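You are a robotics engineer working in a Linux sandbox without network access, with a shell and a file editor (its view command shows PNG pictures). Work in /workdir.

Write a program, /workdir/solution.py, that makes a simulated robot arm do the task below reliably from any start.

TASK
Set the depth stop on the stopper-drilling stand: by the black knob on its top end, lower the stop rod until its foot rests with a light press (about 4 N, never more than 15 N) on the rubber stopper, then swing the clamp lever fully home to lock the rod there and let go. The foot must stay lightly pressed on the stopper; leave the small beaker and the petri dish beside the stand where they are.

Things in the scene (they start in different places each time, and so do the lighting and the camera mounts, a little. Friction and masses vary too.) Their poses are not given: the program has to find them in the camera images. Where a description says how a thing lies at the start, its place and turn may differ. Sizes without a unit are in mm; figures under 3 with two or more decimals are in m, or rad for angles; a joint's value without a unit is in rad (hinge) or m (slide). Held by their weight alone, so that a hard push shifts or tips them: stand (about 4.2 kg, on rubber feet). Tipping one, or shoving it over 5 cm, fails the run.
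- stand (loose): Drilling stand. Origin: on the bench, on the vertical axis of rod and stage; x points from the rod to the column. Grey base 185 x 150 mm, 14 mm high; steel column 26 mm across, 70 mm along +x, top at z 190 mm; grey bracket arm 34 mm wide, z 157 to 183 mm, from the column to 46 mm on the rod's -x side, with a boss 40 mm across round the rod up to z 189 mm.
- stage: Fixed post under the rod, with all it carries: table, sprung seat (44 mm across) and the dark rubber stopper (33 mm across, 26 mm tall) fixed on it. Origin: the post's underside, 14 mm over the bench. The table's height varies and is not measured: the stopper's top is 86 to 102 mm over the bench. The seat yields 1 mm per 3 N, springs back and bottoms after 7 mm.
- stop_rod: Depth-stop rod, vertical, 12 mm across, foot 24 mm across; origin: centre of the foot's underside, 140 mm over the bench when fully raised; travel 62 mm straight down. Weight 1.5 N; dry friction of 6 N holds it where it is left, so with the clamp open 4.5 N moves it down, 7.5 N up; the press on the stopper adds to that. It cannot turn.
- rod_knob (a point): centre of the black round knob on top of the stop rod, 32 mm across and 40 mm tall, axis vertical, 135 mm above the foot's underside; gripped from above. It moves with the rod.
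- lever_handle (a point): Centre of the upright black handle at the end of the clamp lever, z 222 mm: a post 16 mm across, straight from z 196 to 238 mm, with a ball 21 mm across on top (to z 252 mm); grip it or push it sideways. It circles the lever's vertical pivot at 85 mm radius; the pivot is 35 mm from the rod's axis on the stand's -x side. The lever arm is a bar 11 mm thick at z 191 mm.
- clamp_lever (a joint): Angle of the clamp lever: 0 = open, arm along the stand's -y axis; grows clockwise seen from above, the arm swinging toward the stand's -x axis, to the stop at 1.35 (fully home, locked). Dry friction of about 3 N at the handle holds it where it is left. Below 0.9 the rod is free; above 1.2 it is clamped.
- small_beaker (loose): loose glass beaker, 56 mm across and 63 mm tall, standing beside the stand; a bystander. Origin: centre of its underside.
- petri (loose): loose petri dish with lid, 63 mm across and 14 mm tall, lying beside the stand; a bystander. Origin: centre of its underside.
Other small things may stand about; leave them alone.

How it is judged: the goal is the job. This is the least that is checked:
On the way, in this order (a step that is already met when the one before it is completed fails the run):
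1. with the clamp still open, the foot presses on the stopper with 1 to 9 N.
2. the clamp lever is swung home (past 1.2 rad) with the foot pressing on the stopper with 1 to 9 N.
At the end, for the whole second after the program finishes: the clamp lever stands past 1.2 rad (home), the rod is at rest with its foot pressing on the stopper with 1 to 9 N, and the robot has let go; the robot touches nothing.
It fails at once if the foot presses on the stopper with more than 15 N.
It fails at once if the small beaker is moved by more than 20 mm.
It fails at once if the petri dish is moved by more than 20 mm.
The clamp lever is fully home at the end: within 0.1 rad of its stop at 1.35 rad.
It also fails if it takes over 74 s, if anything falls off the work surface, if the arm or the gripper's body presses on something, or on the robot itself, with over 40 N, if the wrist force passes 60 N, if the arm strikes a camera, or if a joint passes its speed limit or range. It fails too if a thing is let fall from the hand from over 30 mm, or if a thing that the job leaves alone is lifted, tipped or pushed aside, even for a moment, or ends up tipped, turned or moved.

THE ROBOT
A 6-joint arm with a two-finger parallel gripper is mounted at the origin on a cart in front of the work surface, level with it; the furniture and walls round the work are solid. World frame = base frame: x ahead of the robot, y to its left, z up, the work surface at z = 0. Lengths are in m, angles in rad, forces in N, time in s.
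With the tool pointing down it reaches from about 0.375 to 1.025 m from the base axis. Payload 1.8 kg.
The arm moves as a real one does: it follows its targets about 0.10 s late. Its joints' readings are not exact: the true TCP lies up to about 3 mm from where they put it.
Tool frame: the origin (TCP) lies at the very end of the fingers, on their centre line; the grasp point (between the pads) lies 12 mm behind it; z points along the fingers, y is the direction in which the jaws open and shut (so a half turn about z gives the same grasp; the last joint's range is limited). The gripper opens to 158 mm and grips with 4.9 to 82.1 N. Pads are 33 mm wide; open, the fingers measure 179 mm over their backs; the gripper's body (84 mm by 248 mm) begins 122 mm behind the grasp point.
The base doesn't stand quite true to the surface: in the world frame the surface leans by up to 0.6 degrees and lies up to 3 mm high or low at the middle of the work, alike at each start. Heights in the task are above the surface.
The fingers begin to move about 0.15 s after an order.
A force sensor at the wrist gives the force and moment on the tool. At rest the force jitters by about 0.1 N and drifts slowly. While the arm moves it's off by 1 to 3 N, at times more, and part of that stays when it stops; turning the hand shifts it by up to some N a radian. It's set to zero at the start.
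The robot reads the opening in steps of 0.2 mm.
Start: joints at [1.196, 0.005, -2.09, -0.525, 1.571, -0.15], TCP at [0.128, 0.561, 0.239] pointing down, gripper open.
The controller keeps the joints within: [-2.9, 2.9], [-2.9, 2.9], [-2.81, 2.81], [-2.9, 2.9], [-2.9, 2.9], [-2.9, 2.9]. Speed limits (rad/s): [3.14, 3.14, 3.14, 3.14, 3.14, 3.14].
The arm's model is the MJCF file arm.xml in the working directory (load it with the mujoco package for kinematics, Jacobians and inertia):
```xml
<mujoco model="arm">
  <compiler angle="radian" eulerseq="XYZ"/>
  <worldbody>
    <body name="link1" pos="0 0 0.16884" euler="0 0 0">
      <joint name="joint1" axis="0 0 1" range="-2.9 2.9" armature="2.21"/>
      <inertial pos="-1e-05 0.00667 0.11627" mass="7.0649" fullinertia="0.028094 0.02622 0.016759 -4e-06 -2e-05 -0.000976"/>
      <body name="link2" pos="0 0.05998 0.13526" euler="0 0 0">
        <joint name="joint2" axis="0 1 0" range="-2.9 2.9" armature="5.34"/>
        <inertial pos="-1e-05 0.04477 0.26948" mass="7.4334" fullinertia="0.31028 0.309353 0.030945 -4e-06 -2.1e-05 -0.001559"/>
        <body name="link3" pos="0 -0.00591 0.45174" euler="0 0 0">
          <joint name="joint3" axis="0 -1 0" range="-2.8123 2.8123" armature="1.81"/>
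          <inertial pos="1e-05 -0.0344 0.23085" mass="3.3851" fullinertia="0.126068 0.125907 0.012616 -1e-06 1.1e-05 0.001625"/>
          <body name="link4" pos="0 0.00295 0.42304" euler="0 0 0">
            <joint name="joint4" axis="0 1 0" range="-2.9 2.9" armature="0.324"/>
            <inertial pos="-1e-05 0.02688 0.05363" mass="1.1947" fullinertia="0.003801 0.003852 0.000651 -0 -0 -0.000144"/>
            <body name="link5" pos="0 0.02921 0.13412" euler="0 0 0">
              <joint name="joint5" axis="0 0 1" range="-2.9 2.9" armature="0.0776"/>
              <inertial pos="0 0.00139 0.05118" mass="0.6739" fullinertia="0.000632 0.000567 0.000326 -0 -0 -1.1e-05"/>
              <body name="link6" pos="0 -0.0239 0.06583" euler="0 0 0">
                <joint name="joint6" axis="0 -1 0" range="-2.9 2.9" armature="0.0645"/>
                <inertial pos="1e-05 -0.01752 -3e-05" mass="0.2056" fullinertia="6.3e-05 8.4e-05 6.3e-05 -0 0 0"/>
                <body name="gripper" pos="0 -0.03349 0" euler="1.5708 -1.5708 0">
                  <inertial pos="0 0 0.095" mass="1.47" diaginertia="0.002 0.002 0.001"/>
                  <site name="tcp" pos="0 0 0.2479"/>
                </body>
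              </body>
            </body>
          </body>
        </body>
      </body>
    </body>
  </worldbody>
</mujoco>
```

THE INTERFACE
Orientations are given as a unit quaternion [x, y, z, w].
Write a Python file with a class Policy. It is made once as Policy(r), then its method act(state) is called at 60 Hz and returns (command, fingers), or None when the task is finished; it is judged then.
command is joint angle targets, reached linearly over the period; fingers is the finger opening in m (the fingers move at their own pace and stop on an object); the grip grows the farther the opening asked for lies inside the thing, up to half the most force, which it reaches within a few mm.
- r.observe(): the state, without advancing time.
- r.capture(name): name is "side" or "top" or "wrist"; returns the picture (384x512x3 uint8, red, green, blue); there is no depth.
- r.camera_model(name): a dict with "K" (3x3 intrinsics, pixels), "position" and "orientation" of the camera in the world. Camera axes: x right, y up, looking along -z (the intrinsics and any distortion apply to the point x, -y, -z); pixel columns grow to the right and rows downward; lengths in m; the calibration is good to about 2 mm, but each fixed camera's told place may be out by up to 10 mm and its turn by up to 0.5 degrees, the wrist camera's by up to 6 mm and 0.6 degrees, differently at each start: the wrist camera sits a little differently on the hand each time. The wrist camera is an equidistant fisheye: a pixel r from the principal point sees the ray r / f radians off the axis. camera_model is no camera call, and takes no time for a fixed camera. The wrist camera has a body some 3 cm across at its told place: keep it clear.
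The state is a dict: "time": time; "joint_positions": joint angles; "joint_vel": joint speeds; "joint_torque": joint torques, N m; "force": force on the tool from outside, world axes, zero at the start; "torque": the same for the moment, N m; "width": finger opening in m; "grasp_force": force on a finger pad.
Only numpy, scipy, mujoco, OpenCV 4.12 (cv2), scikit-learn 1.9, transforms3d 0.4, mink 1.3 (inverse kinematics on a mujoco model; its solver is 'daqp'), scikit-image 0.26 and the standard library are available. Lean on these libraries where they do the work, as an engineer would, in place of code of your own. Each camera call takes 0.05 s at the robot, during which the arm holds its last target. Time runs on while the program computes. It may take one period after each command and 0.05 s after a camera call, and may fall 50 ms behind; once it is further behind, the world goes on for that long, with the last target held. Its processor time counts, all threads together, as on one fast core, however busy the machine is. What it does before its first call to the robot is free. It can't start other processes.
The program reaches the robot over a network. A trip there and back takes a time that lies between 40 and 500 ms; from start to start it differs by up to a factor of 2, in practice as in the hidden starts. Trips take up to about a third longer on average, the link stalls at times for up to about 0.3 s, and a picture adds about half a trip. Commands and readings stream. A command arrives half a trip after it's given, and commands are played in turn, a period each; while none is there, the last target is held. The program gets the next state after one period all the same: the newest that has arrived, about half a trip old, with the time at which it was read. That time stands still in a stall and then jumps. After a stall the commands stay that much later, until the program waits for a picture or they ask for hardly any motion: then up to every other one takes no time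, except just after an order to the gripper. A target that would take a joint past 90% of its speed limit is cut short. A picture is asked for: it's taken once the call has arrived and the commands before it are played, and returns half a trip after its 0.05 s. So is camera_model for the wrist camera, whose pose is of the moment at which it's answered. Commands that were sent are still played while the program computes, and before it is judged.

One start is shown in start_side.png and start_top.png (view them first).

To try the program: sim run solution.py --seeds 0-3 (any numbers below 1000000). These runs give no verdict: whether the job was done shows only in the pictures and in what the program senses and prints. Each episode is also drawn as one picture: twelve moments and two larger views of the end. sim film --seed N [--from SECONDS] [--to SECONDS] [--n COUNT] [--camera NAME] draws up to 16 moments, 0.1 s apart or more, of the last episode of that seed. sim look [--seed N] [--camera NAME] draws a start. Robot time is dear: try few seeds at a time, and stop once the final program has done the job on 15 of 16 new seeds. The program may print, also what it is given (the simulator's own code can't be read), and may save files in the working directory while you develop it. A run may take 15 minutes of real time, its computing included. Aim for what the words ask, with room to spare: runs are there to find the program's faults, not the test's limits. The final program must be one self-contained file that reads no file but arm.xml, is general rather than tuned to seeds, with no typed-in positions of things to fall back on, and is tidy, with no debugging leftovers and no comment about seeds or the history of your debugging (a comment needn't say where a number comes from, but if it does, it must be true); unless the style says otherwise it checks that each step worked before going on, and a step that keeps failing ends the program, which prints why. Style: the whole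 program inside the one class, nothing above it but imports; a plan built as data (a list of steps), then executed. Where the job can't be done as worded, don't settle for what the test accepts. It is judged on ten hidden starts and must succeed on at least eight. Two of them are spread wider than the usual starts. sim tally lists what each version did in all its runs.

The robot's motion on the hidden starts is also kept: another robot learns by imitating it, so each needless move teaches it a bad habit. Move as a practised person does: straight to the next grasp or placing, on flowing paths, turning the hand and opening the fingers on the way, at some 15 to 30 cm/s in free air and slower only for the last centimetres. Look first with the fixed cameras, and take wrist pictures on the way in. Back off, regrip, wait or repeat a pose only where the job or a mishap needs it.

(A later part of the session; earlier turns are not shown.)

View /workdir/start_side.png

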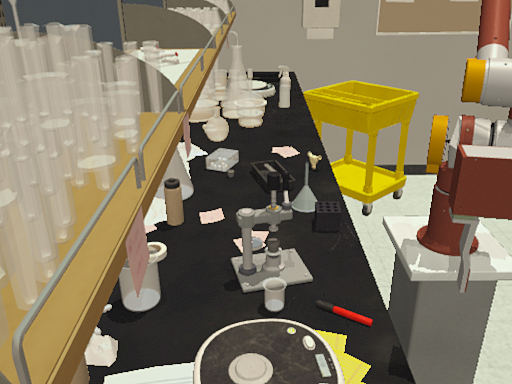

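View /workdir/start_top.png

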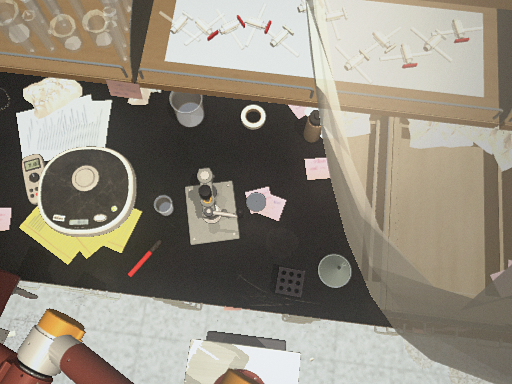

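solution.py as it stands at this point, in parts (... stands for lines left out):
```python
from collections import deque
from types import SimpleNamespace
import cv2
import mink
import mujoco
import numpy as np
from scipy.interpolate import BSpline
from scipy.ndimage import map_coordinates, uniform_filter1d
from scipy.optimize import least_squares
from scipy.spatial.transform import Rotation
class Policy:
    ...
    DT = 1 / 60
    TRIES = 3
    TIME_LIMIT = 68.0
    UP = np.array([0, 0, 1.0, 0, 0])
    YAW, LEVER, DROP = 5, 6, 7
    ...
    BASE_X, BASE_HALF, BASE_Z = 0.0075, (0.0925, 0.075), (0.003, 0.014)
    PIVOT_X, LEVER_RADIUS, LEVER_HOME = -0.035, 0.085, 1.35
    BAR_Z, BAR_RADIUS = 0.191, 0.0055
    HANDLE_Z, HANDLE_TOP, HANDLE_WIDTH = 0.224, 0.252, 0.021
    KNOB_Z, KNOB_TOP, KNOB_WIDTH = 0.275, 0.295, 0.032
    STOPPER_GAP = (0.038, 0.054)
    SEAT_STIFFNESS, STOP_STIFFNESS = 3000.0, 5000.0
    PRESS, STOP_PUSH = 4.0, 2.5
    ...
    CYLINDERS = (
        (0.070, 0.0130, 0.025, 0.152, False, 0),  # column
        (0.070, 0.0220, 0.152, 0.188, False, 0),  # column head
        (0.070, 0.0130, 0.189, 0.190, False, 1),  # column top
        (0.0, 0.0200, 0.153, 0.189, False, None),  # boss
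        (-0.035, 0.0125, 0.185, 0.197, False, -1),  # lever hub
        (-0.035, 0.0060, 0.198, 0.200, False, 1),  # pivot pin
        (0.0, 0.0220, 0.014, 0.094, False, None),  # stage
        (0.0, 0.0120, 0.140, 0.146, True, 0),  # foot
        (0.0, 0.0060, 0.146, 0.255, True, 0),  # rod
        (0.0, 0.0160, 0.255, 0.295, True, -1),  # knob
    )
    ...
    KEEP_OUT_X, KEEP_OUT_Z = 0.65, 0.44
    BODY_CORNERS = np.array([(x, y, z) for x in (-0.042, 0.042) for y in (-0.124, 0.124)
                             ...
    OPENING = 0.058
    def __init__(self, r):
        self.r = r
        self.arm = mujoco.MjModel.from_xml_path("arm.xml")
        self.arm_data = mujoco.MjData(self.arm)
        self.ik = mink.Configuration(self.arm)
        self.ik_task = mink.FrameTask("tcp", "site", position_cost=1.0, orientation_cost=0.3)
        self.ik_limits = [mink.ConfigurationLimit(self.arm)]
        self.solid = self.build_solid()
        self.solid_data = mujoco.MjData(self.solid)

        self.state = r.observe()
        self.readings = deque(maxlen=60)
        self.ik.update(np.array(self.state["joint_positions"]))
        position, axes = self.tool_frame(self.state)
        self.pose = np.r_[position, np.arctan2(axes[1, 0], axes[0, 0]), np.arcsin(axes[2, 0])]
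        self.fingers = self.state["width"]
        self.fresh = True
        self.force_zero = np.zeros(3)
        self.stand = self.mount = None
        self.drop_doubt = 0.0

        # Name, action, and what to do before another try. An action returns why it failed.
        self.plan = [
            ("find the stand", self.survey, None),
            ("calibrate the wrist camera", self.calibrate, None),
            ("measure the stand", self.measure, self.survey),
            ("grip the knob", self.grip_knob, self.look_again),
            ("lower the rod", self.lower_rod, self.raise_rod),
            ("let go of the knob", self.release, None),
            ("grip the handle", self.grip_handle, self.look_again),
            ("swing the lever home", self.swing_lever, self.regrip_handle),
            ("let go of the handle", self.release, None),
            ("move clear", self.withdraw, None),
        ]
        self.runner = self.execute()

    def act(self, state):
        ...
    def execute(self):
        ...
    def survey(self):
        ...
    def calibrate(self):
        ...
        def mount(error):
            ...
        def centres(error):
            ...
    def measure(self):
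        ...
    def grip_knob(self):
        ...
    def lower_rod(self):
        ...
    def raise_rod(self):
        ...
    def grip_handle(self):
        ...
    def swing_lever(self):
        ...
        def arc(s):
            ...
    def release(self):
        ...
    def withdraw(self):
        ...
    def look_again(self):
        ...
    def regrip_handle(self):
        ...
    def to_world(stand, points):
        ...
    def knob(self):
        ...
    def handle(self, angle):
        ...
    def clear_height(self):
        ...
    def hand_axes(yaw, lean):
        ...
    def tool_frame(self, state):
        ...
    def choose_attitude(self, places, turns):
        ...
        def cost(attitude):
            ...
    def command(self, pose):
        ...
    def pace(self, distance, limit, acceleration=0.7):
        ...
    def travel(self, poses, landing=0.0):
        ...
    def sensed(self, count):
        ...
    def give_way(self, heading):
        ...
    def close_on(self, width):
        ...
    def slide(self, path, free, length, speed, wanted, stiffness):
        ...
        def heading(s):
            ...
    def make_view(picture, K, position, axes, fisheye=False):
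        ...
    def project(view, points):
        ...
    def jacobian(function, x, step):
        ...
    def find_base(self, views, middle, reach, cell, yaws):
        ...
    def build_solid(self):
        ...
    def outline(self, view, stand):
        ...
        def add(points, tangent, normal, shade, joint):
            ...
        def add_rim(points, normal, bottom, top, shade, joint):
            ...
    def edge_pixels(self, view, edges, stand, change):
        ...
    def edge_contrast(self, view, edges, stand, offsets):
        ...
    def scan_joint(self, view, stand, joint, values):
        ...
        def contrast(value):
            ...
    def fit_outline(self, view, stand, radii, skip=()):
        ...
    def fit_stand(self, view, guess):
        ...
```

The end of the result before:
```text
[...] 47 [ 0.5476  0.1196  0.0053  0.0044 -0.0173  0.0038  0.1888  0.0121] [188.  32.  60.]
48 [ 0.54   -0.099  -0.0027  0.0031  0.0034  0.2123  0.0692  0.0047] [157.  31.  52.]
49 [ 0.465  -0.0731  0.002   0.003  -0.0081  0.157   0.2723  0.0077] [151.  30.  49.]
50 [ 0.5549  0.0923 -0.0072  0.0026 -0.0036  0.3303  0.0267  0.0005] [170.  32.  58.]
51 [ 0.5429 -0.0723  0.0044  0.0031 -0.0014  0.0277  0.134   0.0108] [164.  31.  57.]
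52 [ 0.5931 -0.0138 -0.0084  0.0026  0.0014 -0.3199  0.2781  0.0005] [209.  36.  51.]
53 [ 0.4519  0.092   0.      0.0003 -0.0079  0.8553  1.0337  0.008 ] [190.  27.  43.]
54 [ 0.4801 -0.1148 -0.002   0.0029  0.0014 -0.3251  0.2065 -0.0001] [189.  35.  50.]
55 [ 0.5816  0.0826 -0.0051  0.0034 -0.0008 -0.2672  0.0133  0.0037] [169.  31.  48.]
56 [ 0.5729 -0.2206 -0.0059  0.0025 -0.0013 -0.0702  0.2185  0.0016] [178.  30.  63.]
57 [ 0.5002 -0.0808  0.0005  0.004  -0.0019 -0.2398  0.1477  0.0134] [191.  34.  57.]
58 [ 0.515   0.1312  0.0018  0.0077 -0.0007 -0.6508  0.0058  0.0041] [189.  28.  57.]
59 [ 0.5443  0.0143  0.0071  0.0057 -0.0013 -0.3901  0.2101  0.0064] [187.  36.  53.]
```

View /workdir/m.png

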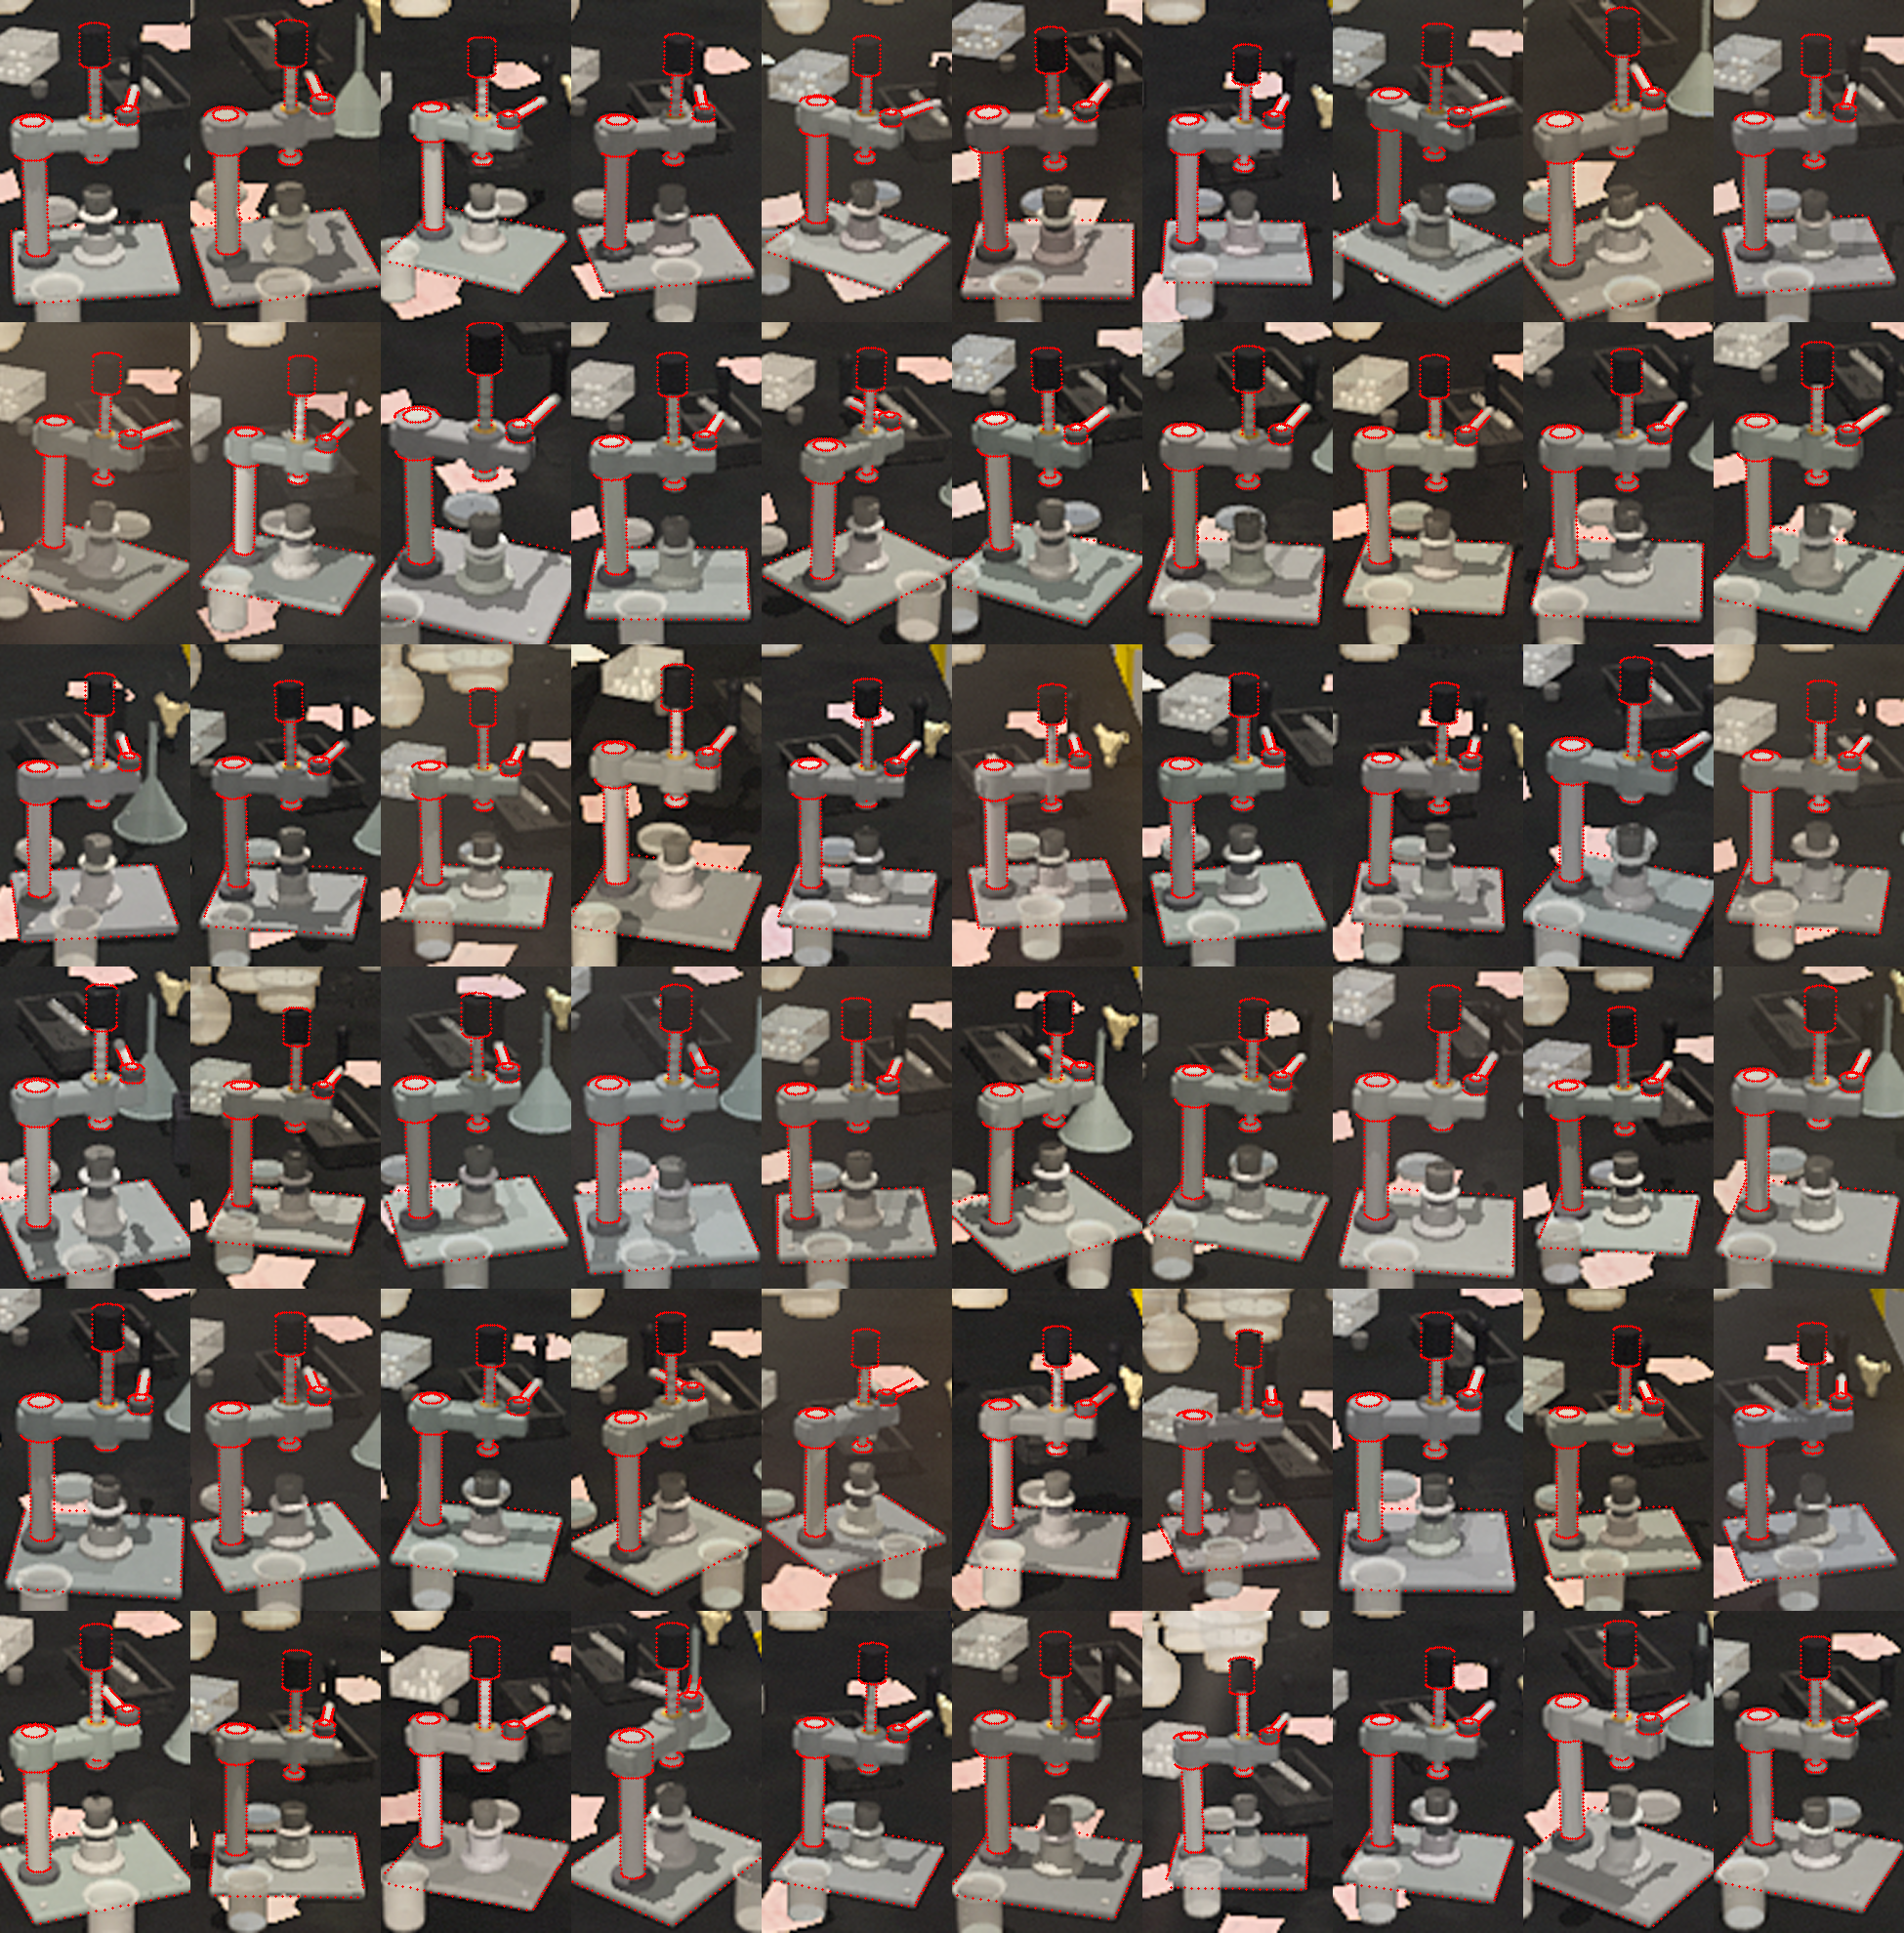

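```bash
cd /workdir; mkdir -p logs; cat > wrap.txt <<'E'

import pickle
Base=Policy
class Rec:
    def __init__(s,r):s.r=r;s.pics=[]
    def observe(s):return s.r.observe()
    def camera_model(s,n):return s.r.camera_model(n)
    def capture(s,n):
        a=s.r.capture(n);s.pics.append((n,a));return a
class Policy(Base):
    def __init__(s,r):
        s.log=[];s.marks=[];s.fits=[];super().__init__(Rec(r))
        def w(n,a):
            def g():
                s.marks.append((n,len(s.log)));return (yield from a())
            return g
        s.plan=[(n,w(n,a),b) for n,a,b in s.tweak(s.plan)]
    def tweak(s,p):return p
    def fit_stand(s,v,g):
        o=super().fit_stand(v,g);s.fits.append((v,g.copy(),o[0].copy()));print('fit',np.round(o[0],4).tolist(),o[1][[0,6,7]].round());return o
    def slide(s,*a):
        p=s.pose.copy();t=s.state['time'];e=yield from super().slide(*a);print('slide %.2fN'%e,'t %.1f-%.1f'%(t,s.state['time']),'att',p[3:].round(2),'drop %.4f lever %.3f'%(s.stand[7]+p[2]-s.pose[2],s.stand[6]+p[3]-s.pose[3]),'w',s.state['width']);return e
    def act(s,st):
        o=super().act(st);s.log.append(np.r_[st['time'],s.tool_frame(st)[0],st['force'],st['width'],st['grasp_force'],s.pose,s.fingers,st['torque'],st['joint_positions']])
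        if o is None:
            n='logs/%d.pkl'%(s.r.pics[0][1].astype(int).sum()//20000);print(n);pickle.dump(dict(log=np.array(s.log),marks=s.marks,fits=s.fits,pics=s.r.pics,mount=s.mount),open(n,'wb'))
        return o
E
cat > pl.py <<'E'
import pickle,sys,numpy as np,cv2,re
def panel(x,ys,title,W=490,H=300):
    a=np.full((H,W,3),255,'u1');lo=min(y.min() for y in ys);hi=max(y.max() for y in ys)+1e-9
    X=lambda v:35+(v-x.min())/(np.ptp(x)+1e-9)*(W-40);Y=lambda v:H-20-(v-lo)/(hi-lo)*(H-40)
    def tk(l,h):
        st=min(s for s in(.1,.2,.5,1,2,5,10,20,50,100) if (h-l)/s<12);return np.arange(np.ceil(l/st)*st,h,st)
    for v in tk(lo,hi):cv2.line(a,(35,int(Y(v))),(W,int(Y(v))),(220,)*3);cv2.putText(a,'%g'%round(v,2),(2,int(Y(v))),0,.4,(0,0,0))
    for v in tk(x.min(),x.max()):cv2.line(a,(int(X(v)),15),(int(X(v)),H-15),(220,)*3);cv2.putText(a,'%g'%round(v,2),(int(X(v))-8,H-3),0,.4,(0,0,0))
    for y,c in zip(ys,[(0,0,255),(0,160,0),(255,0,0),(0,0,0),(200,0,200),(0,180,220)]):cv2.polylines(a,[np.c_[X(x),Y(y)].astype('i4')],False,c,1,cv2.LINE_AA)
    cv2.putText(a,title,(40,12),0,.45,(0,0,0));return a
rows=[]
for f in re.findall(r'logs/\d+.pkl',open('out.txt').read()):
    d=pickle.load(open(f,'rb'));L=d['log'];m=dict(d['marks'][::-1]);n=len(L)-2;g=lambda k:m.get(k,n)
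    def tp(a,b,t):
        l=L[a:b+2];return panel(np.arange(a,a+len(l))/60,[l[:,4],l[:,5],l[:,6],l[:,8]/10,l[:,7]*100],t)
    l=L[g('lower the rod'):g('let go of the knob')+2]
    rows.append(np.hstack([tp(0,n,f),tp(g('lower the rod')-70,g('grip the handle')+20,'knob'),panel((l[0,3]-l[:,3])*1e3,[l[:,4],l[:,5],l[:,6]],'F vs mm'),tp(g('swing the lever home')-70,n-20,'lever')]))
cv2.imwrite('m.png',np.vstack(rows))
E
cat > go.sh <<'E'
cat solution.py wrap.txt $2 > dbg.py; sim run dbg.py --seeds $1 | tee out.txt | grep -v 'drawn\|printed'; python pl.py
E
sh go.sh 0-1
```

View /workdir/m.png

```text
seed 0: ran (30.2 s, 0.3 s of it while the program computed)
  peaks (forces smoothed over 0.04 s; joint_speed as a share of its limit): {'wrist_N': 9.66, 'joint_speed': 0.47}
    fit [0.5583, 0.0403, -0.0068, 0.0027, -0.0013, 0.104, 0.2256, 0.0003] [170.  32.  53.]
    fit [0.5607, 0.0376, -0.0005, 0.0133, -0.0083, 0.0915, 0.2266, 0.0041] [125.  31.  29.]
    slide 3.94N t 5.9-8.8 att [0.   0.06] drop 0.0411 lever 0.227 w 0.031328999999999996
    slide 2.99N t 11.8-19.4 att [0. 0.] drop 0.0408 lever 1.276 w 0.018762
    Trying again to swing the lever home: no stop felt at home (lever at 1.28 rad).
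    fit [0.5619, 0.0396, 0.0008, 0.0124, -0.0098, 0.1029, 1.2609, 0.0425] [134.  35.  24.]
    slide 2.82N t 24.4-27.8 att [0. 0.] drop 0.0410 lever 1.308 w 0.019115999999999998
    Depth stop set and locked.
    logs/4048.pkl
seed 1: ran (70.38 s, 0.32 s of it while the program computed)
  peaks (forces smoothed over 0.04 s; joint_speed as a share of its limit): {'wrist_N': 11.98, 'joint_speed': 0.47}
    fit [0.5001, 0.109, 0.0007, 0.0037, -0.0051, 0.1927, 0.0829, 0.0116] [191.  32.  57.]
    fit [0.5043, 0.1165, -0.002, 0.0069, -0.009, 0.2062, 0.101, 0.015] [130.  22.  39.]
    slide 3.53N t 5.6-13.2 att [0. 0.] drop 0.0497 lever 0.101 w 0.031328999999999996
    slide 2.37N t 16.3-19.9 att [0. 0.] drop 0.0499 lever 1.268 w 0.018585
    Trying again to swing the lever home: no stop felt at home (lever at 1.27 rad).
    fit [0.5054, 0.1188, -0.0014, 0.006, -0.0107, 0.216, 1.2487, 0.0522] [128.  36.  40.]
    slide 4.98N t 25.0-68.0 att [0. 0.] drop 0.0496 lever 1.290 w 0.018585
    Stopped, could not swing the lever home: no stop felt at home (lever at 1.29 rad).
    logs/3939.pkl
2 run
```

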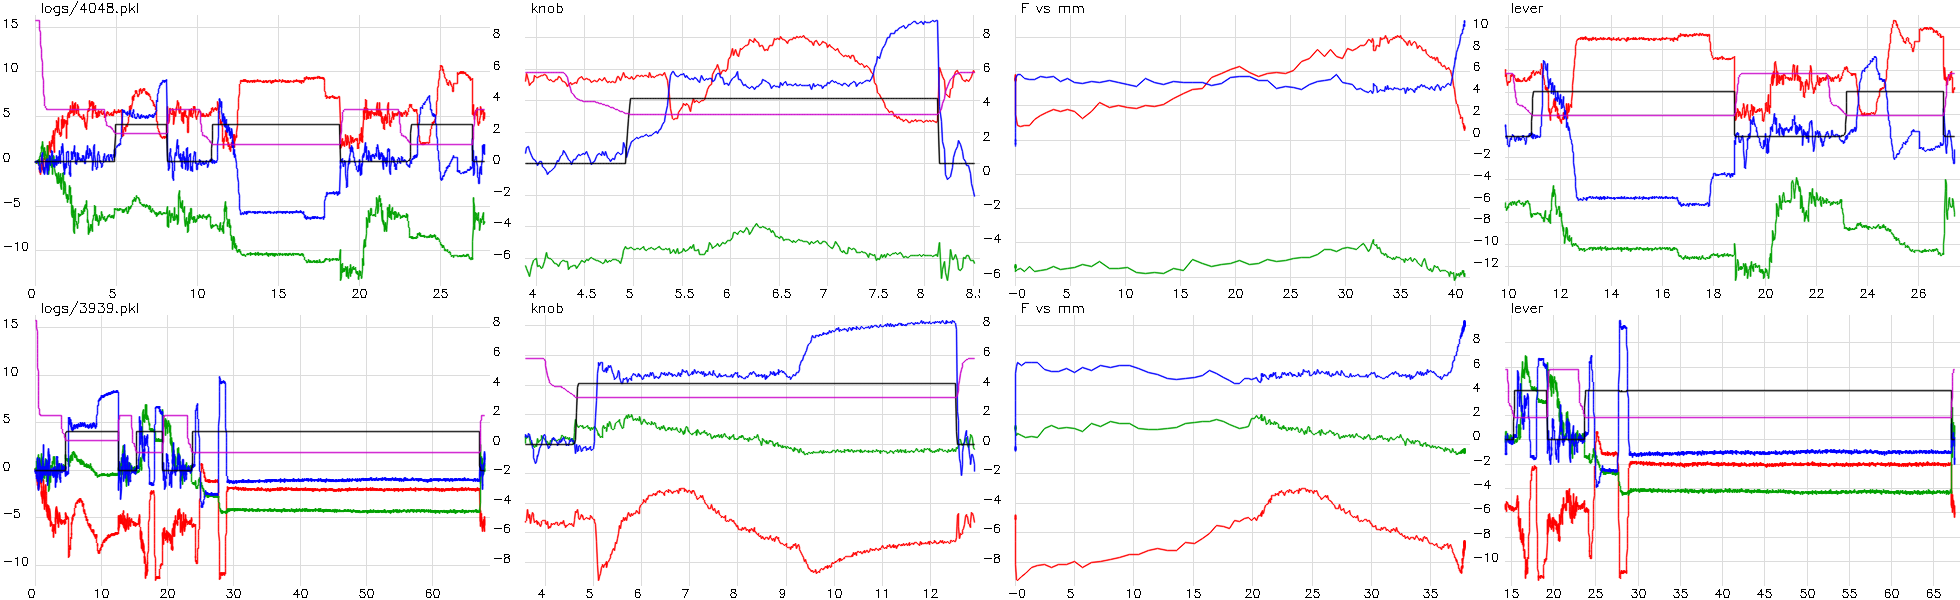

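```bash
cd /workdir; cat > tab.py <<'E'
import pickle,sys,numpy as np
np.set_printoptions(precision=2,suppress=True,linewidth=170,floatmode='fixed')
d=pickle.load(open('logs/%s.pkl'%sys.argv[1],'rb'));L=d['log'];print(d['marks']);a,b,s=map(int,sys.argv[2:5])
for i in range(a,min(b,len(L)),s):
    l=L[i];print(i,'%.2f'%l[0],'cmd',(l[9:12]-L[a,9:12])*1e3,'err',(l[1:4]-l[9:12])*1e3,'F',l[4:7],'w',l[7:9]*[1e3,1],'M',l[15:18])
E
python tab.py 3939 240 780 12; python tab.py 3939 900 1200 6;  python tab.py 3939 1400 1800 12
```

```text
[('find the stand', 0), ('calibrate the wrist camera', 0), ('measure the stand', 1), ('grip the knob', 143), ('lower the rod', 285), ('let go of the knob', 738), ('grip the handle', 754), ('swing the lever home', 925), ('swing the lever home', 1428)]
240 4.89 cmd [0.00 0.00 0.00] err [ 0.60 -0.35  0.57] F [-5.17  0.31  0.52] w [55.75  0.00] M [-0.03 -0.00 -0.02]
252 5.09 cmd [0.00 0.00 0.00] err [ 0.55 -0.38  0.49] F [-5.43  0.25  0.41] w [39.29  0.00] M [-0.03 -0.01 -0.02]
264 5.29 cmd [0.00 0.00 0.00] err [ 0.50 -0.35  0.43] F [-5.52  0.38  0.22] w [37.52  0.00] M [-0.03  0.01 -0.03]
276 5.49 cmd [0.00 0.00 0.00] err [ 0.20 -0.11  0.04] F [-5.15  0.81  0.06] w [32.74  0.36] M [ 0.17 -0.05 -0.03]
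288 5.69 cmd [ 0.02  0.03 -0.06] err [0.18 0.17 0.13] F [-5.09  1.06 -0.24] w [31.33 41.04] M [ 0.22 -0.11 -0.04]
300 5.89 cmd [ 0.02  0.04 -2.66] err [0.17 0.17 2.72] F [-5.09  1.15 -0.29] w [31.33 41.04] M [ 0.22 -0.12 -0.04]
312 6.09 cmd [ -0.10   0.07 -10.83] err [0.50 0.16 8.44] F [-8.18  1.07  5.05] w [31.33 41.04] M [ 0.15  0.79 -0.04]
324 6.29 cmd [ -0.26   0.13 -18.88] err [0.64 0.15 7.73] F [-7.17  1.02  4.85] w [31.33 41.04] M [ 0.19  0.52 -0.05]
336 6.49 cmd [ -0.30   0.18 -21.18] err [0.64 0.13 2.33] F [-5.26  1.06  4.12] w [31.33 41.04] M [ 0.26  0.04 -0.04]
348 6.69 cmd [ -0.28   0.24 -21.73] err [0.59 0.05 1.03] F [-4.74  1.98  4.58] w [31.33 41.04] M [ 0.46 -0.12 -0.05]
360 6.89 cmd [ -0.23   0.32 -22.06] err [0.53 0.02 0.92] F [-4.08  1.35  4.49] w [31.33 41.05] M [ 0.42 -0.33 -0.09]
372 7.09 cmd [ -0.14   0.39 -22.64] err [ 0.40 -0.04  0.93] F [-3.46  1.32  4.62] w [31.33 41.06] M [ 0.40 -0.46 -0.10]
384 7.29 cmd [ -0.01   0.46 -23.29] err [ 0.26 -0.10  0.91] F [-3.20  0.97  4.65] w [31.33 41.06] M [ 0.40 -0.58 -0.12]
396 7.49 cmd [  0.12   0.52 -23.96] err [ 0.11 -0.13  0.79] F [-3.13  1.07  4.69] w [31.33 41.06] M [ 0.37 -0.66 -0.11]
408 7.69 cmd [  0.26   0.58 -24.78] err [-0.03 -0.17  0.80] F [-3.13  0.84  4.61] w [31.33 41.07] M [ 0.35 -0.64 -0.12]
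420 7.89 cmd [  0.41   0.63 -25.67] err [-0.16 -0.22  0.75] F [-3.15  0.80  4.63] w [31.33 41.07] M [ 0.32 -0.59 -0.12]
432 8.09 cmd [  0.52   0.66 -26.63] err [-0.26 -0.23  0.70] F [-3.65  0.72  4.87] w [31.33 41.07] M [ 0.30 -0.47 -0.13]
444 8.29 cmd [  0.60   0.69 -27.69] err [-0.30 -0.25  0.72] F [-4.38  0.73  4.93] w [31.33 41.07] M [ 0.27 -0.35 -0.15]
456 8.49 cmd [  0.61   0.70 -28.79] err [-0.29 -0.24  0.73] F [-4.52  0.62  4.58] w [31.33 41.07] M [ 0.24 -0.23 -0.14]
468 8.69 cmd [  0.61   0.70 -29.91] err [-0.27 -0.23  0.75] F [-5.22  0.41  4.57] w [31.33 41.07] M [ 0.24 -0.10 -0.09]
480 8.89 cmd [  0.61   0.70 -31.00] err [-0.24 -0.23  0.75] F [-5.53  0.29  4.67] w [31.33 41.07] M [ 0.23  0.00 -0.10]
492 9.09 cmd [  0.61   0.70 -32.13] err [-0.22 -0.22  0.81] F [-5.81  0.35  4.50] w [31.33 41.07] M [ 0.22  0.09 -0.09]
504 9.29 cmd [  0.61   0.70 -33.12] err [-0.20 -0.21  0.71] F [-6.11  0.68  4.63] w [31.33 41.07] M [ 0.17  0.14 -0.10]
516 9.49 cmd [  0.61   0.70 -34.17] err [-0.17 -0.19  0.77] F [-6.32  0.21  4.45] w [31.33 41.07] M [ 0.11  0.26 -0.08]
528 9.69 cmd [  0.61   0.70 -35.15] err [-0.15 -0.18  0.73] F [-6.25  0.07  4.79] w [31.33 41.07] M [ 0.04  0.30 -0.10]
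540 9.89 cmd [  0.60   0.70 -36.12] err [-0.12 -0.16  0.73] F [-6.76 -0.28  4.65] w [31.33 41.06] M [ 0.01  0.34 -0.10]
552 10.09 cmd [  0.55   0.68 -37.13] err [-0.07 -0.13  0.79] F [-6.76 -0.32  4.62] w [31.33 41.06] M [-0.03  0.41 -0.08]
564 10.29 cmd [  0.47   0.66 -37.79] err [ 0.07 -0.09  0.67] F [-7.80 -0.68  6.23] w [31.33 41.06] M [-0.08  0.74 -0.11]
576 10.49 cmd [  0.28   0.61 -37.96] err [ 0.30 -0.05  0.49] F [-8.64 -0.59  7.22] w [31.33 41.06] M [-0.09  0.91 -0.11]
588 10.69 cmd [  0.07   0.57 -38.00] err [ 0.51 -0.01  0.46] F [-8.40 -0.57  7.47] w [31.33 41.06] M [-0.10  0.87 -0.10]
600 10.89 cmd [ -0.11   0.53 -38.02] err [0.67 0.03 0.41] F [-8.03 -0.42  7.65] w [31.33 41.06] M [-0.08  0.78 -0.10]
612 11.09 cmd [ -0.25   0.50 -38.02] err [0.80 0.07 0.38] F [-7.72 -0.55  7.74] w [31.33 41.06] M [-0.08  0.70 -0.10]
624 11.29 cmd [ -0.36   0.47 -38.03] err [0.91 0.10 0.37] F [-7.36 -0.53  7.89] w [31.33 41.06] M [-0.06  0.64 -0.09]
636 11.49 cmd [ -0.45   0.44 -38.04] err [0.99 0.13 0.34] F [-7.30 -0.48  7.86] w [31.33 41.06] M [-0.07  0.60 -0.10]
648 11.69 cmd [ -0.53   0.41 -38.04] err [1.06 0.15 0.33] F [-7.21 -0.47  7.93] w [31.33 41.06] M [-0.06  0.56 -0.07]
660 11.89 cmd [ -0.60   0.39 -38.04] err [1.12 0.17 0.31] F [-6.89 -0.49  7.97] w [31.33 41.06] M [-0.07  0.53 -0.09]
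672 12.09 cmd [ -0.65   0.37 -38.04] err [1.16 0.20 0.30] F [-6.88 -0.53  8.09] w [31.33 41.06] M [-0.06  0.48 -0.09]
684 12.29 cmd [ -0.70   0.35 -38.05] err [1.20 0.21 0.28] F [-6.77 -0.44  8.18] w [31.33 41.06] M [-0.05  0.47 -0.09]
696 12.49 cmd [ -0.73   0.33 -38.06] err [1.24 0.23 0.27] F [-6.75 -0.46  8.27] w [31.33 41.06] M [-0.05  0.45 -0.08]
708 12.69 cmd [ -0.76   0.32 -38.06] err [1.27 0.24 0.27] F [-6.78 -0.35  8.36] w [31.33 41.06] M [-0.06  0.43 -0.08]
720 12.89 cmd [ -0.79   0.31 -38.06] err [1.29 0.25 0.26] F [-6.60 -0.50  8.17] w [31.33 41.06] M [-0.04  0.42 -0.10]
732 13.09 cmd [ -0.82   0.30 -38.06] err [1.31 0.27 0.26] F [-6.53 -0.37  8.16] w [31.33 41.06] M [-0.05  0.39 -0.09]
744 13.29 cmd [ -0.82   0.29 -38.06] err [1.32 0.27 0.25] F [-6.69 -0.41  8.32] w [31.33 41.06] M [-0.05  0.39 -0.09]
756 13.49 cmd [ -0.82   0.29 -37.92] err [-0.79  0.29 -2.34] F [-6.36  0.30 -0.96] w [43.37  0.00] M [ 0.01  0.03 -0.03]
768 13.69 cmd [ -0.82   0.29 -27.68] err [ -1.56   0.13 -13.31] F [-5.42  0.08 -0.73] w [57.70  0.00] M [-0.04  0.02 -0.04]
[('find the stand', 0), ('calibrate the wrist camera', 0), ('measure the stand', 1), ('grip the knob', 143), ('lower the rod', 285), ('let go of the knob', 738), ('grip the handle', 754), ('swing the lever home', 925), ('swing the lever home', 1428)]
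900 15.89 cmd [0.00 0.00 0.00] err [-0.03  0.12  0.11] F [-5.71  0.16 -0.38] w [26.55  0.00] M [-0.02  0.02 -0.02]
906 15.99 cmd [0.00 0.00 0.00] err [0.08 0.14 0.14] F [-5.59  0.07  0.14] w [24.25  0.00] M [-0.03  0.01 -0.03]
912 16.09 cmd [0.00 0.00 0.00] err [-0.14  0.16 -0.29] F [-5.89  0.03 -0.24] w [21.59  0.00] M [-0.01  0.03 -0.02]
918 16.19 cmd [0.00 0.00 0.00] err [-0.03 -0.02 -0.19] F [-5.58 -0.24  0.44] w [19.29 14.80] M [-0.10  0.02 -0.03]
924 16.29 cmd [0.00 0.00 0.00] err [-0.02 -0.02 -0.17] F [-5.67 -0.15  0.41] w [18.59 40.54] M [-0.09  0.04 -0.04]
930 16.39 cmd [-0.44 -0.05 -0.00] err [ 0.42  0.02 -0.16] F [-5.68  0.01  0.24] w [18.59 40.54] M [-0.04  0.02 -0.03]
936 16.49 cmd [-2.47 -0.22 -0.02] err [ 2.44  0.19 -0.15] F [-5.70  0.01  0.40] w [18.59 40.55] M [-0.05  0.01 -0.03]
942 16.59 cmd [-7.32 -0.45 -0.06] err [ 7.26  0.40 -0.17] F [-4.79 -0.03  2.49] w [18.59 40.49] M [-0.12 -0.20  0.13]
948 16.69 cmd [-15.23  -0.24  -0.12] err [13.58 -0.05 -0.21] F [-5.07  0.19  5.46] w [18.59 40.40] M [0.03 0.13 0.29]
954 16.79 cmd [-24.88   1.04  -0.18] err [18.34 -1.57 -0.14] F [-6.95  0.70  4.16] w [18.59 40.43] M [0.04 0.38 0.39]
960 16.89 cmd [-34.57   3.49  -0.23] err [20.09 -3.81 -0.10] F [-6.65  0.32  3.69] w [18.59 40.45] M [-0.06  0.40  0.38]
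966 16.99 cmd [-43.90   7.06  -0.27] err [19.73 -6.12 -0.08] F [-8.20  1.02  3.94] w [18.59 40.46] M [-0.06  0.37  0.34]
972 17.09 cmd [-52.75  11.70  -0.29] err [18.95 -8.42 -0.12] F [-8.19  3.62  2.71] w [18.59 40.46] M [0.46 0.41 0.39]
978 17.19 cmd [-60.96  17.41  -0.31] err [ 17.95 -10.70  -0.14] F [-7.95  6.42  1.39] w [18.59 40.47] M [0.88 0.36 0.44]
984 17.29 cmd [-68.44  24.03  -0.30] err [ 16.66 -12.78  -0.15] F [-7.90  5.58  2.21] w [18.59 40.47] M [0.88 0.36 0.46]
990 17.39 cmd [-75.02  31.32  -0.29] err [ 15.10 -14.55  -0.14] F [-9.03  5.05  1.51] w [18.59 40.47] M [0.75 0.52 0.48]
996 17.49 cmd [-79.86  37.97  -0.27] err [ 12.51 -14.78  -0.15] F [-9.46  5.49  3.00] w [18.59 40.45] M [0.60 0.73 0.48]
1002 17.59 cmd [-82.60  42.44  -0.25] err [  8.95 -12.42  -0.12] F [-10.47   6.35   2.99] w [18.59 40.46] M [0.39 0.83 0.52]
1008 17.69 cmd [-83.77  44.43  -0.24] err [ 5.63 -8.49 -0.09] F [-10.25   6.44   3.33] w [18.59 40.46] M [0.25 0.88 0.49]
1014 17.79 cmd [-83.79  44.42  -0.25] err [ 3.16 -4.66 -0.08] F [-10.45   5.48   3.40] w [18.59 40.45] M [0.14 0.97 0.51]
1020 17.89 cmd [-83.82  44.41  -0.25] err [ 2.15 -2.98 -0.07] F [-9.37  5.63  3.35] w [18.59 40.46] M [0.13 0.75 0.49]
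1026 17.99 cmd [-83.82  44.41  -0.25] err [ 1.59 -2.15 -0.07] F [-7.50  5.22  1.57] w [18.59 40.50] M [0.07 0.16 0.38]
1032 18.09 cmd [-83.73  44.30  -0.25] err [ 1.10 -1.44 -0.03] F [-5.07  4.70  0.11] w [18.59 40.54] M [ 0.00 -0.41  0.27]
1038 18.19 cmd [-83.45  44.00  -0.25] err [ 0.50 -0.66 -0.01] F [-3.37  4.46 -1.03] w [18.59 40.58] M [-0.07 -0.85  0.20]
1044 18.29 cmd [-83.12  43.72  -0.25] err [ 0.03 -0.17 -0.02] F [-2.90  4.21 -1.37] w [18.59 40.59] M [-0.10 -1.02  0.16]
1050 18.39 cmd [-82.80  43.49  -0.25] err [-0.32  0.07 -0.01] F [-2.17  4.16 -1.55] w [18.59 40.59] M [-0.12 -1.17  0.03]
1056 18.49 cmd [-82.55  43.43  -0.25] err [-0.58  0.12 -0.01] F [-2.54  4.34 -1.36] w [18.59 40.59] M [-0.11 -1.19 -0.03]
1062 18.59 cmd [-82.36  43.46  -0.25] err [-0.78  0.08 -0.02] F [-2.39  4.37 -1.61] w [18.59 40.59] M [-0.11 -1.19 -0.10]
1068 18.69 cmd [-82.18  43.52  -0.25] err [-0.96  0.02 -0.01] F [-2.09  4.17 -1.53] w [18.59 40.59] M [-0.10 -1.19 -0.13]
1074 18.79 cmd [-82.00  43.59  -0.25] err [-1.14 -0.04 -0.02] F [-2.33  4.18 -1.54] w [18.59 40.59] M [-0.11 -1.20 -0.14]
1080 18.89 cmd [-81.88  43.69  -0.25] err [-1.19 -0.19 -0.06] F [-5.32  4.07  2.15] w [18.59 40.50] M [-0.13 -0.42 -0.14]
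1086 18.99 cmd [-81.95  43.84  -0.25] err [-0.95 -0.51 -0.09] F [-9.27  3.92  4.96] w [18.59 40.42] M [-0.18  0.61 -0.09]
1092 19.09 cmd [-82.03  43.82  -0.25] err [-0.67 -0.77 -0.10] F [-11.18   3.17   6.53] w [18.59 40.37] M [-0.32  1.11 -0.06]
1098 19.19 cmd [-82.15  43.75  -0.26] err [-0.54 -0.73 -0.11] F [-11.20   3.23   6.64] w [18.59 40.37] M [-0.33  1.11 -0.07]
1104 19.29 cmd [-82.26  43.69  -0.26] err [-0.42 -0.67 -0.11] F [-11.25   3.23   6.57] w [18.59 40.37] M [-0.33  1.13 -0.06]
1110 19.39 cmd [-82.38  43.62  -0.26] err [-0.31 -0.61 -0.11] F [-11.22   3.18   6.58] w [18.59 40.37] M [-0.34  1.14 -0.06]
1116 19.49 cmd [-82.49  43.56  -0.26] err [-0.20 -0.55 -0.11] F [-11.17   3.19   6.70] w [18.59 40.37] M [-0.34  1.12 -0.07]
1122 19.59 cmd [-82.60  43.50  -0.26] err [-0.07 -0.48 -0.10] F [-11.29   3.07   6.63] w [18.59 40.37] M [-0.34  1.11 -0.06]
1128 19.69 cmd [-82.72  43.43  -0.26] err [ 0.03 -0.41 -0.10] F [-10.95   3.02   6.72] w [18.59 40.37] M [-0.34  1.02 -0.07]
1134 19.79 cmd [-82.80  43.39  -0.26] err [ 0.07 -0.35 -0.11] F [-10.02   3.15   6.01] w [18.59 40.38] M [-0.34  0.79 -0.08]
1140 19.89 cmd [-82.86  43.35  -0.26] err [ 0.13 -0.32 -0.11] F [-9.92  3.26  5.99] w [18.59 40.38] M [-0.33  0.76 -0.07]
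1146 19.99 cmd [-82.86  43.35  -0.26] err [ 0.12 -0.32 -0.11] F [-9.78  3.08  6.07] w [18.59 40.38] M [-0.32  0.71 -0.07]
1152 20.09 cmd [-82.86  43.35  -0.26] err [ 0.11 -0.32 -0.11] F [-9.64  3.17  6.00] w [18.59 40.38] M [-0.33  0.70 -0.07]
1158 20.19 cmd [-82.86  43.35  -0.19] err [-1.03  0.46 -1.55] F [-7.35  5.33 -0.49] w [30.62  0.00] M [-0.01  0.07 -0.10]
1164 20.29 cmd [-82.86  43.35   1.96] err [-0.40  0.47 -2.89] F [-6.16  5.55  0.74] w [53.10  0.00] M [ 0.04 -0.04 -0.11]
1170 20.39 cmd [-82.86  43.35  10.11] err [ -1.26   0.42 -11.98] F [-6.55  5.07 -0.51] w [57.35  0.00] M [ 0.02  0.04 -0.10]
1176 20.49 cmd [-82.86  43.35  25.08] err [ -2.63   0.41 -25.32] F [-6.86  4.90 -2.05] w [57.88  0.00] M [-0.02  0.04 -0.10]
1182 20.59 cmd [-82.86  43.35  42.13] err [ -2.13   0.38 -32.11] F [-7.08  3.97 -1.14] w [58.06  0.00] M [-0.03  0.01 -0.11]
1188 20.69 cmd [-82.86  43.35  53.69] err [ -1.06   0.36 -27.14] F [-6.99  4.75  0.17] w [58.06  0.00] M [-0.03  0.02 -0.11]
1194 20.79 cmd [-82.86  43.35  58.41] err [  0.26   0.34 -14.61] F [-6.95  5.24  1.75] w [58.06  0.00] M [-0.00  0.02 -0.10]
[('find the stand', 0), ('calibrate the wrist camera', 0), ('measure the stand', 1), ('grip the knob', 143), ('lower the rod', 285), ('let go of the knob', 738), ('grip the handle', 754), ('swing the lever home', 925), ('swing the lever home', 1428)]
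1400 24.49 cmd [0.00 0.00 0.00] err [ 0.51 -0.06  0.64] F [-5.35  0.38  0.12] w [27.79  0.00] M [-0.02  0.02 -0.02]
1412 24.69 cmd [0.00 0.00 0.00] err [ 0.02 -0.02 -0.07] F [-5.28  0.44  0.02] w [23.36  0.00] M [-0.03  0.01 -0.02]
1424 24.89 cmd [-0.00 -0.02  0.00] err [-0.04 -0.75 -0.18] F [-5.72 -1.40  0.28] w [18.76 37.47] M [-0.44  0.08 -0.04]
1436 25.09 cmd [-0.47  0.76  0.00] err [ 0.43 -1.54 -0.19] F [-5.66 -1.49  0.54] w [18.59 40.52] M [-0.41  0.13 -0.03]
1448 25.29 cmd [-1.65  2.86  0.01] err [ 1.59 -3.65 -0.22] F [-5.70 -1.40  1.95] w [18.59 40.49] M [-0.45  0.14  0.33]
1460 25.49 cmd [-1.84  2.76  0.01] err [ 1.46 -2.92 -0.30] F [-9.61 -1.87  6.32] w [18.59 40.35] M [-0.57  1.07  0.45]
1472 25.69 cmd [-2.15  2.59  0.01] err [ 1.71 -2.68 -0.30] F [-8.61 -1.63  5.85] w [18.59 40.36] M [-0.52  0.88  0.43]
1484 25.89 cmd [-2.28  2.52  0.01] err [ 1.63 -2.30 -0.27] F [-6.09 -0.92  3.32] w [18.59 40.44] M [-0.38  0.23  0.37]
1496 26.09 cmd [-2.25  2.53  0.01] err [ 1.06 -1.38 -0.18] F [-1.94 -1.54 -1.42] w [18.59 40.57] M [-0.48 -0.84  0.18]
1508 26.29 cmd [-2.05  2.74  0.01] err [ 0.42 -0.91 -0.16] F [ 0.53 -1.55 -3.78] w [18.59 40.64] M [-0.54 -1.53  0.08]
1520 26.49 cmd [-1.84  3.06  0.01] err [ 0.14 -1.07 -0.16] F [ 0.08 -2.00 -3.60] w [18.59 40.63] M [-0.62 -1.43  0.07]
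1532 26.69 cmd [-1.70  3.36  0.01] err [-0.07 -1.19 -0.16] F [-0.65 -2.35 -2.73] w [18.59 40.62] M [-0.70 -1.28  0.06]
1544 26.89 cmd [-1.46  3.33  0.01] err [-0.38 -1.01 -0.16] F [-1.16 -2.60 -2.39] w [18.59 40.60] M [-0.76 -1.14  0.08]
1556 27.09 cmd [-1.19  3.16  0.01] err [-0.68 -0.79 -0.16] F [-1.15 -2.65 -2.51] w [18.59 40.60] M [-0.78 -1.14  0.08]
1568 27.29 cmd [-1.02  3.18  0.01] err [-0.84 -0.81 -0.16] F [-1.03 -2.63 -2.57] w [18.59 40.60] M [-0.80 -1.11  0.02]
1580 27.49 cmd [-0.88  3.26  0.01] err [-0.98 -0.89 -0.16] F [-1.26 -2.61 -2.56] w [18.59 40.60] M [-0.78 -1.12  0.03]
1592 27.69 cmd [-0.74  3.33  0.02] err [-1.12 -0.95 -0.16] F [-1.17 -2.62 -2.47] w [18.59 40.60] M [-0.78 -1.12  0.03]
1604 27.89 cmd [-0.61  3.40  0.02] err [-1.25 -1.03 -0.17] F [-1.19 -2.66 -2.46] w [18.59 40.60] M [-0.79 -1.11  0.03]
1616 28.09 cmd [-0.47  3.48  0.02] err [-1.40 -1.12 -0.17] F [-1.23 -2.68 -2.47] w [18.59 40.60] M [-0.79 -1.12  0.03]
1628 28.29 cmd [-0.33  3.55  0.02] err [-1.53 -1.18 -0.16] F [-1.08 -2.83 -2.41] w [18.59 40.60] M [-0.78 -1.12  0.01]
1640 28.49 cmd [-0.19  3.62  0.02] err [-1.67 -1.25 -0.17] F [-1.21 -2.80 -2.47] w [18.59 40.60] M [-0.79 -1.12  0.01]
1652 28.69 cmd [-0.06  3.69  0.02] err [-1.81 -1.32 -0.17] F [-1.18 -2.79 -2.48] w [18.59 40.60] M [-0.78 -1.12  0.02]
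1664 28.89 cmd [-0.05  3.81  0.02] err [-1.72 -1.50 -0.27] F [-6.47 -3.31  4.59] w [18.59 40.41] M [-0.94  0.28 -0.01]
1676 29.09 cmd [-0.67  3.97  0.02] err [-0.99 -1.70 -0.35] F [-10.91  -4.21   9.35] w [18.59 40.26] M [-1.17  1.49 -0.03]
1688 29.29 cmd [-1.22  3.79  0.02] err [-0.44 -1.50 -0.34] F [-10.94  -4.48   9.22] w [18.59 40.27] M [-1.25  1.45  0.05]
1700 29.49 cmd [-1.74  3.53  0.02] err [ 0.08 -1.24 -0.34] F [-10.83  -4.46   9.19] w [18.59 40.27] M [-1.25  1.40  0.03]
1712 29.69 cmd [-2.25  3.26  0.02] err [ 0.59 -0.97 -0.34] F [-10.86  -4.36   9.20] w [18.59 40.27] M [-1.23  1.42  0.03]
1724 29.89 cmd [-2.73  3.02  0.02] err [ 1.02 -0.70 -0.29] F [-8.05 -4.41  5.99] w [18.59 40.36] M [-1.23  0.72  0.03]
1736 30.09 cmd [-2.63  2.53  0.02] err [ 0.64  0.10 -0.21] F [-2.26 -4.35 -0.58] w [18.59 40.55] M [-1.25 -0.86 -0.03]
1748 30.29 cmd [-2.64  2.58  0.02] err [ 0.60  0.17 -0.18] F [-1.90 -4.34 -0.98] w [18.59 40.57] M [-1.22 -0.93 -0.07]
1760 30.49 cmd [-2.63  2.61  0.02] err [ 0.59  0.14 -0.18] F [-1.87 -4.19 -1.41] w [18.59 40.57] M [-1.23 -0.94 -0.08]
1772 30.69 cmd [-2.61  2.62  0.02] err [ 0.57  0.13 -0.18] F [-1.86 -4.12 -1.22] w [18.59 40.57] M [-1.23 -0.93 -0.08]
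1784 30.89 cmd [-2.59  2.64  0.02] err [ 0.55  0.11 -0.18] F [-1.89 -4.02 -1.13] w [18.59 40.57] M [-1.23 -0.92 -0.09]
1796 31.09 cmd [-2.57  2.65  0.02] err [ 0.54  0.09 -0.17] F [-1.86 -4.11 -1.09] w [18.59 40.57] M [-1.22 -0.91 -0.09]
```

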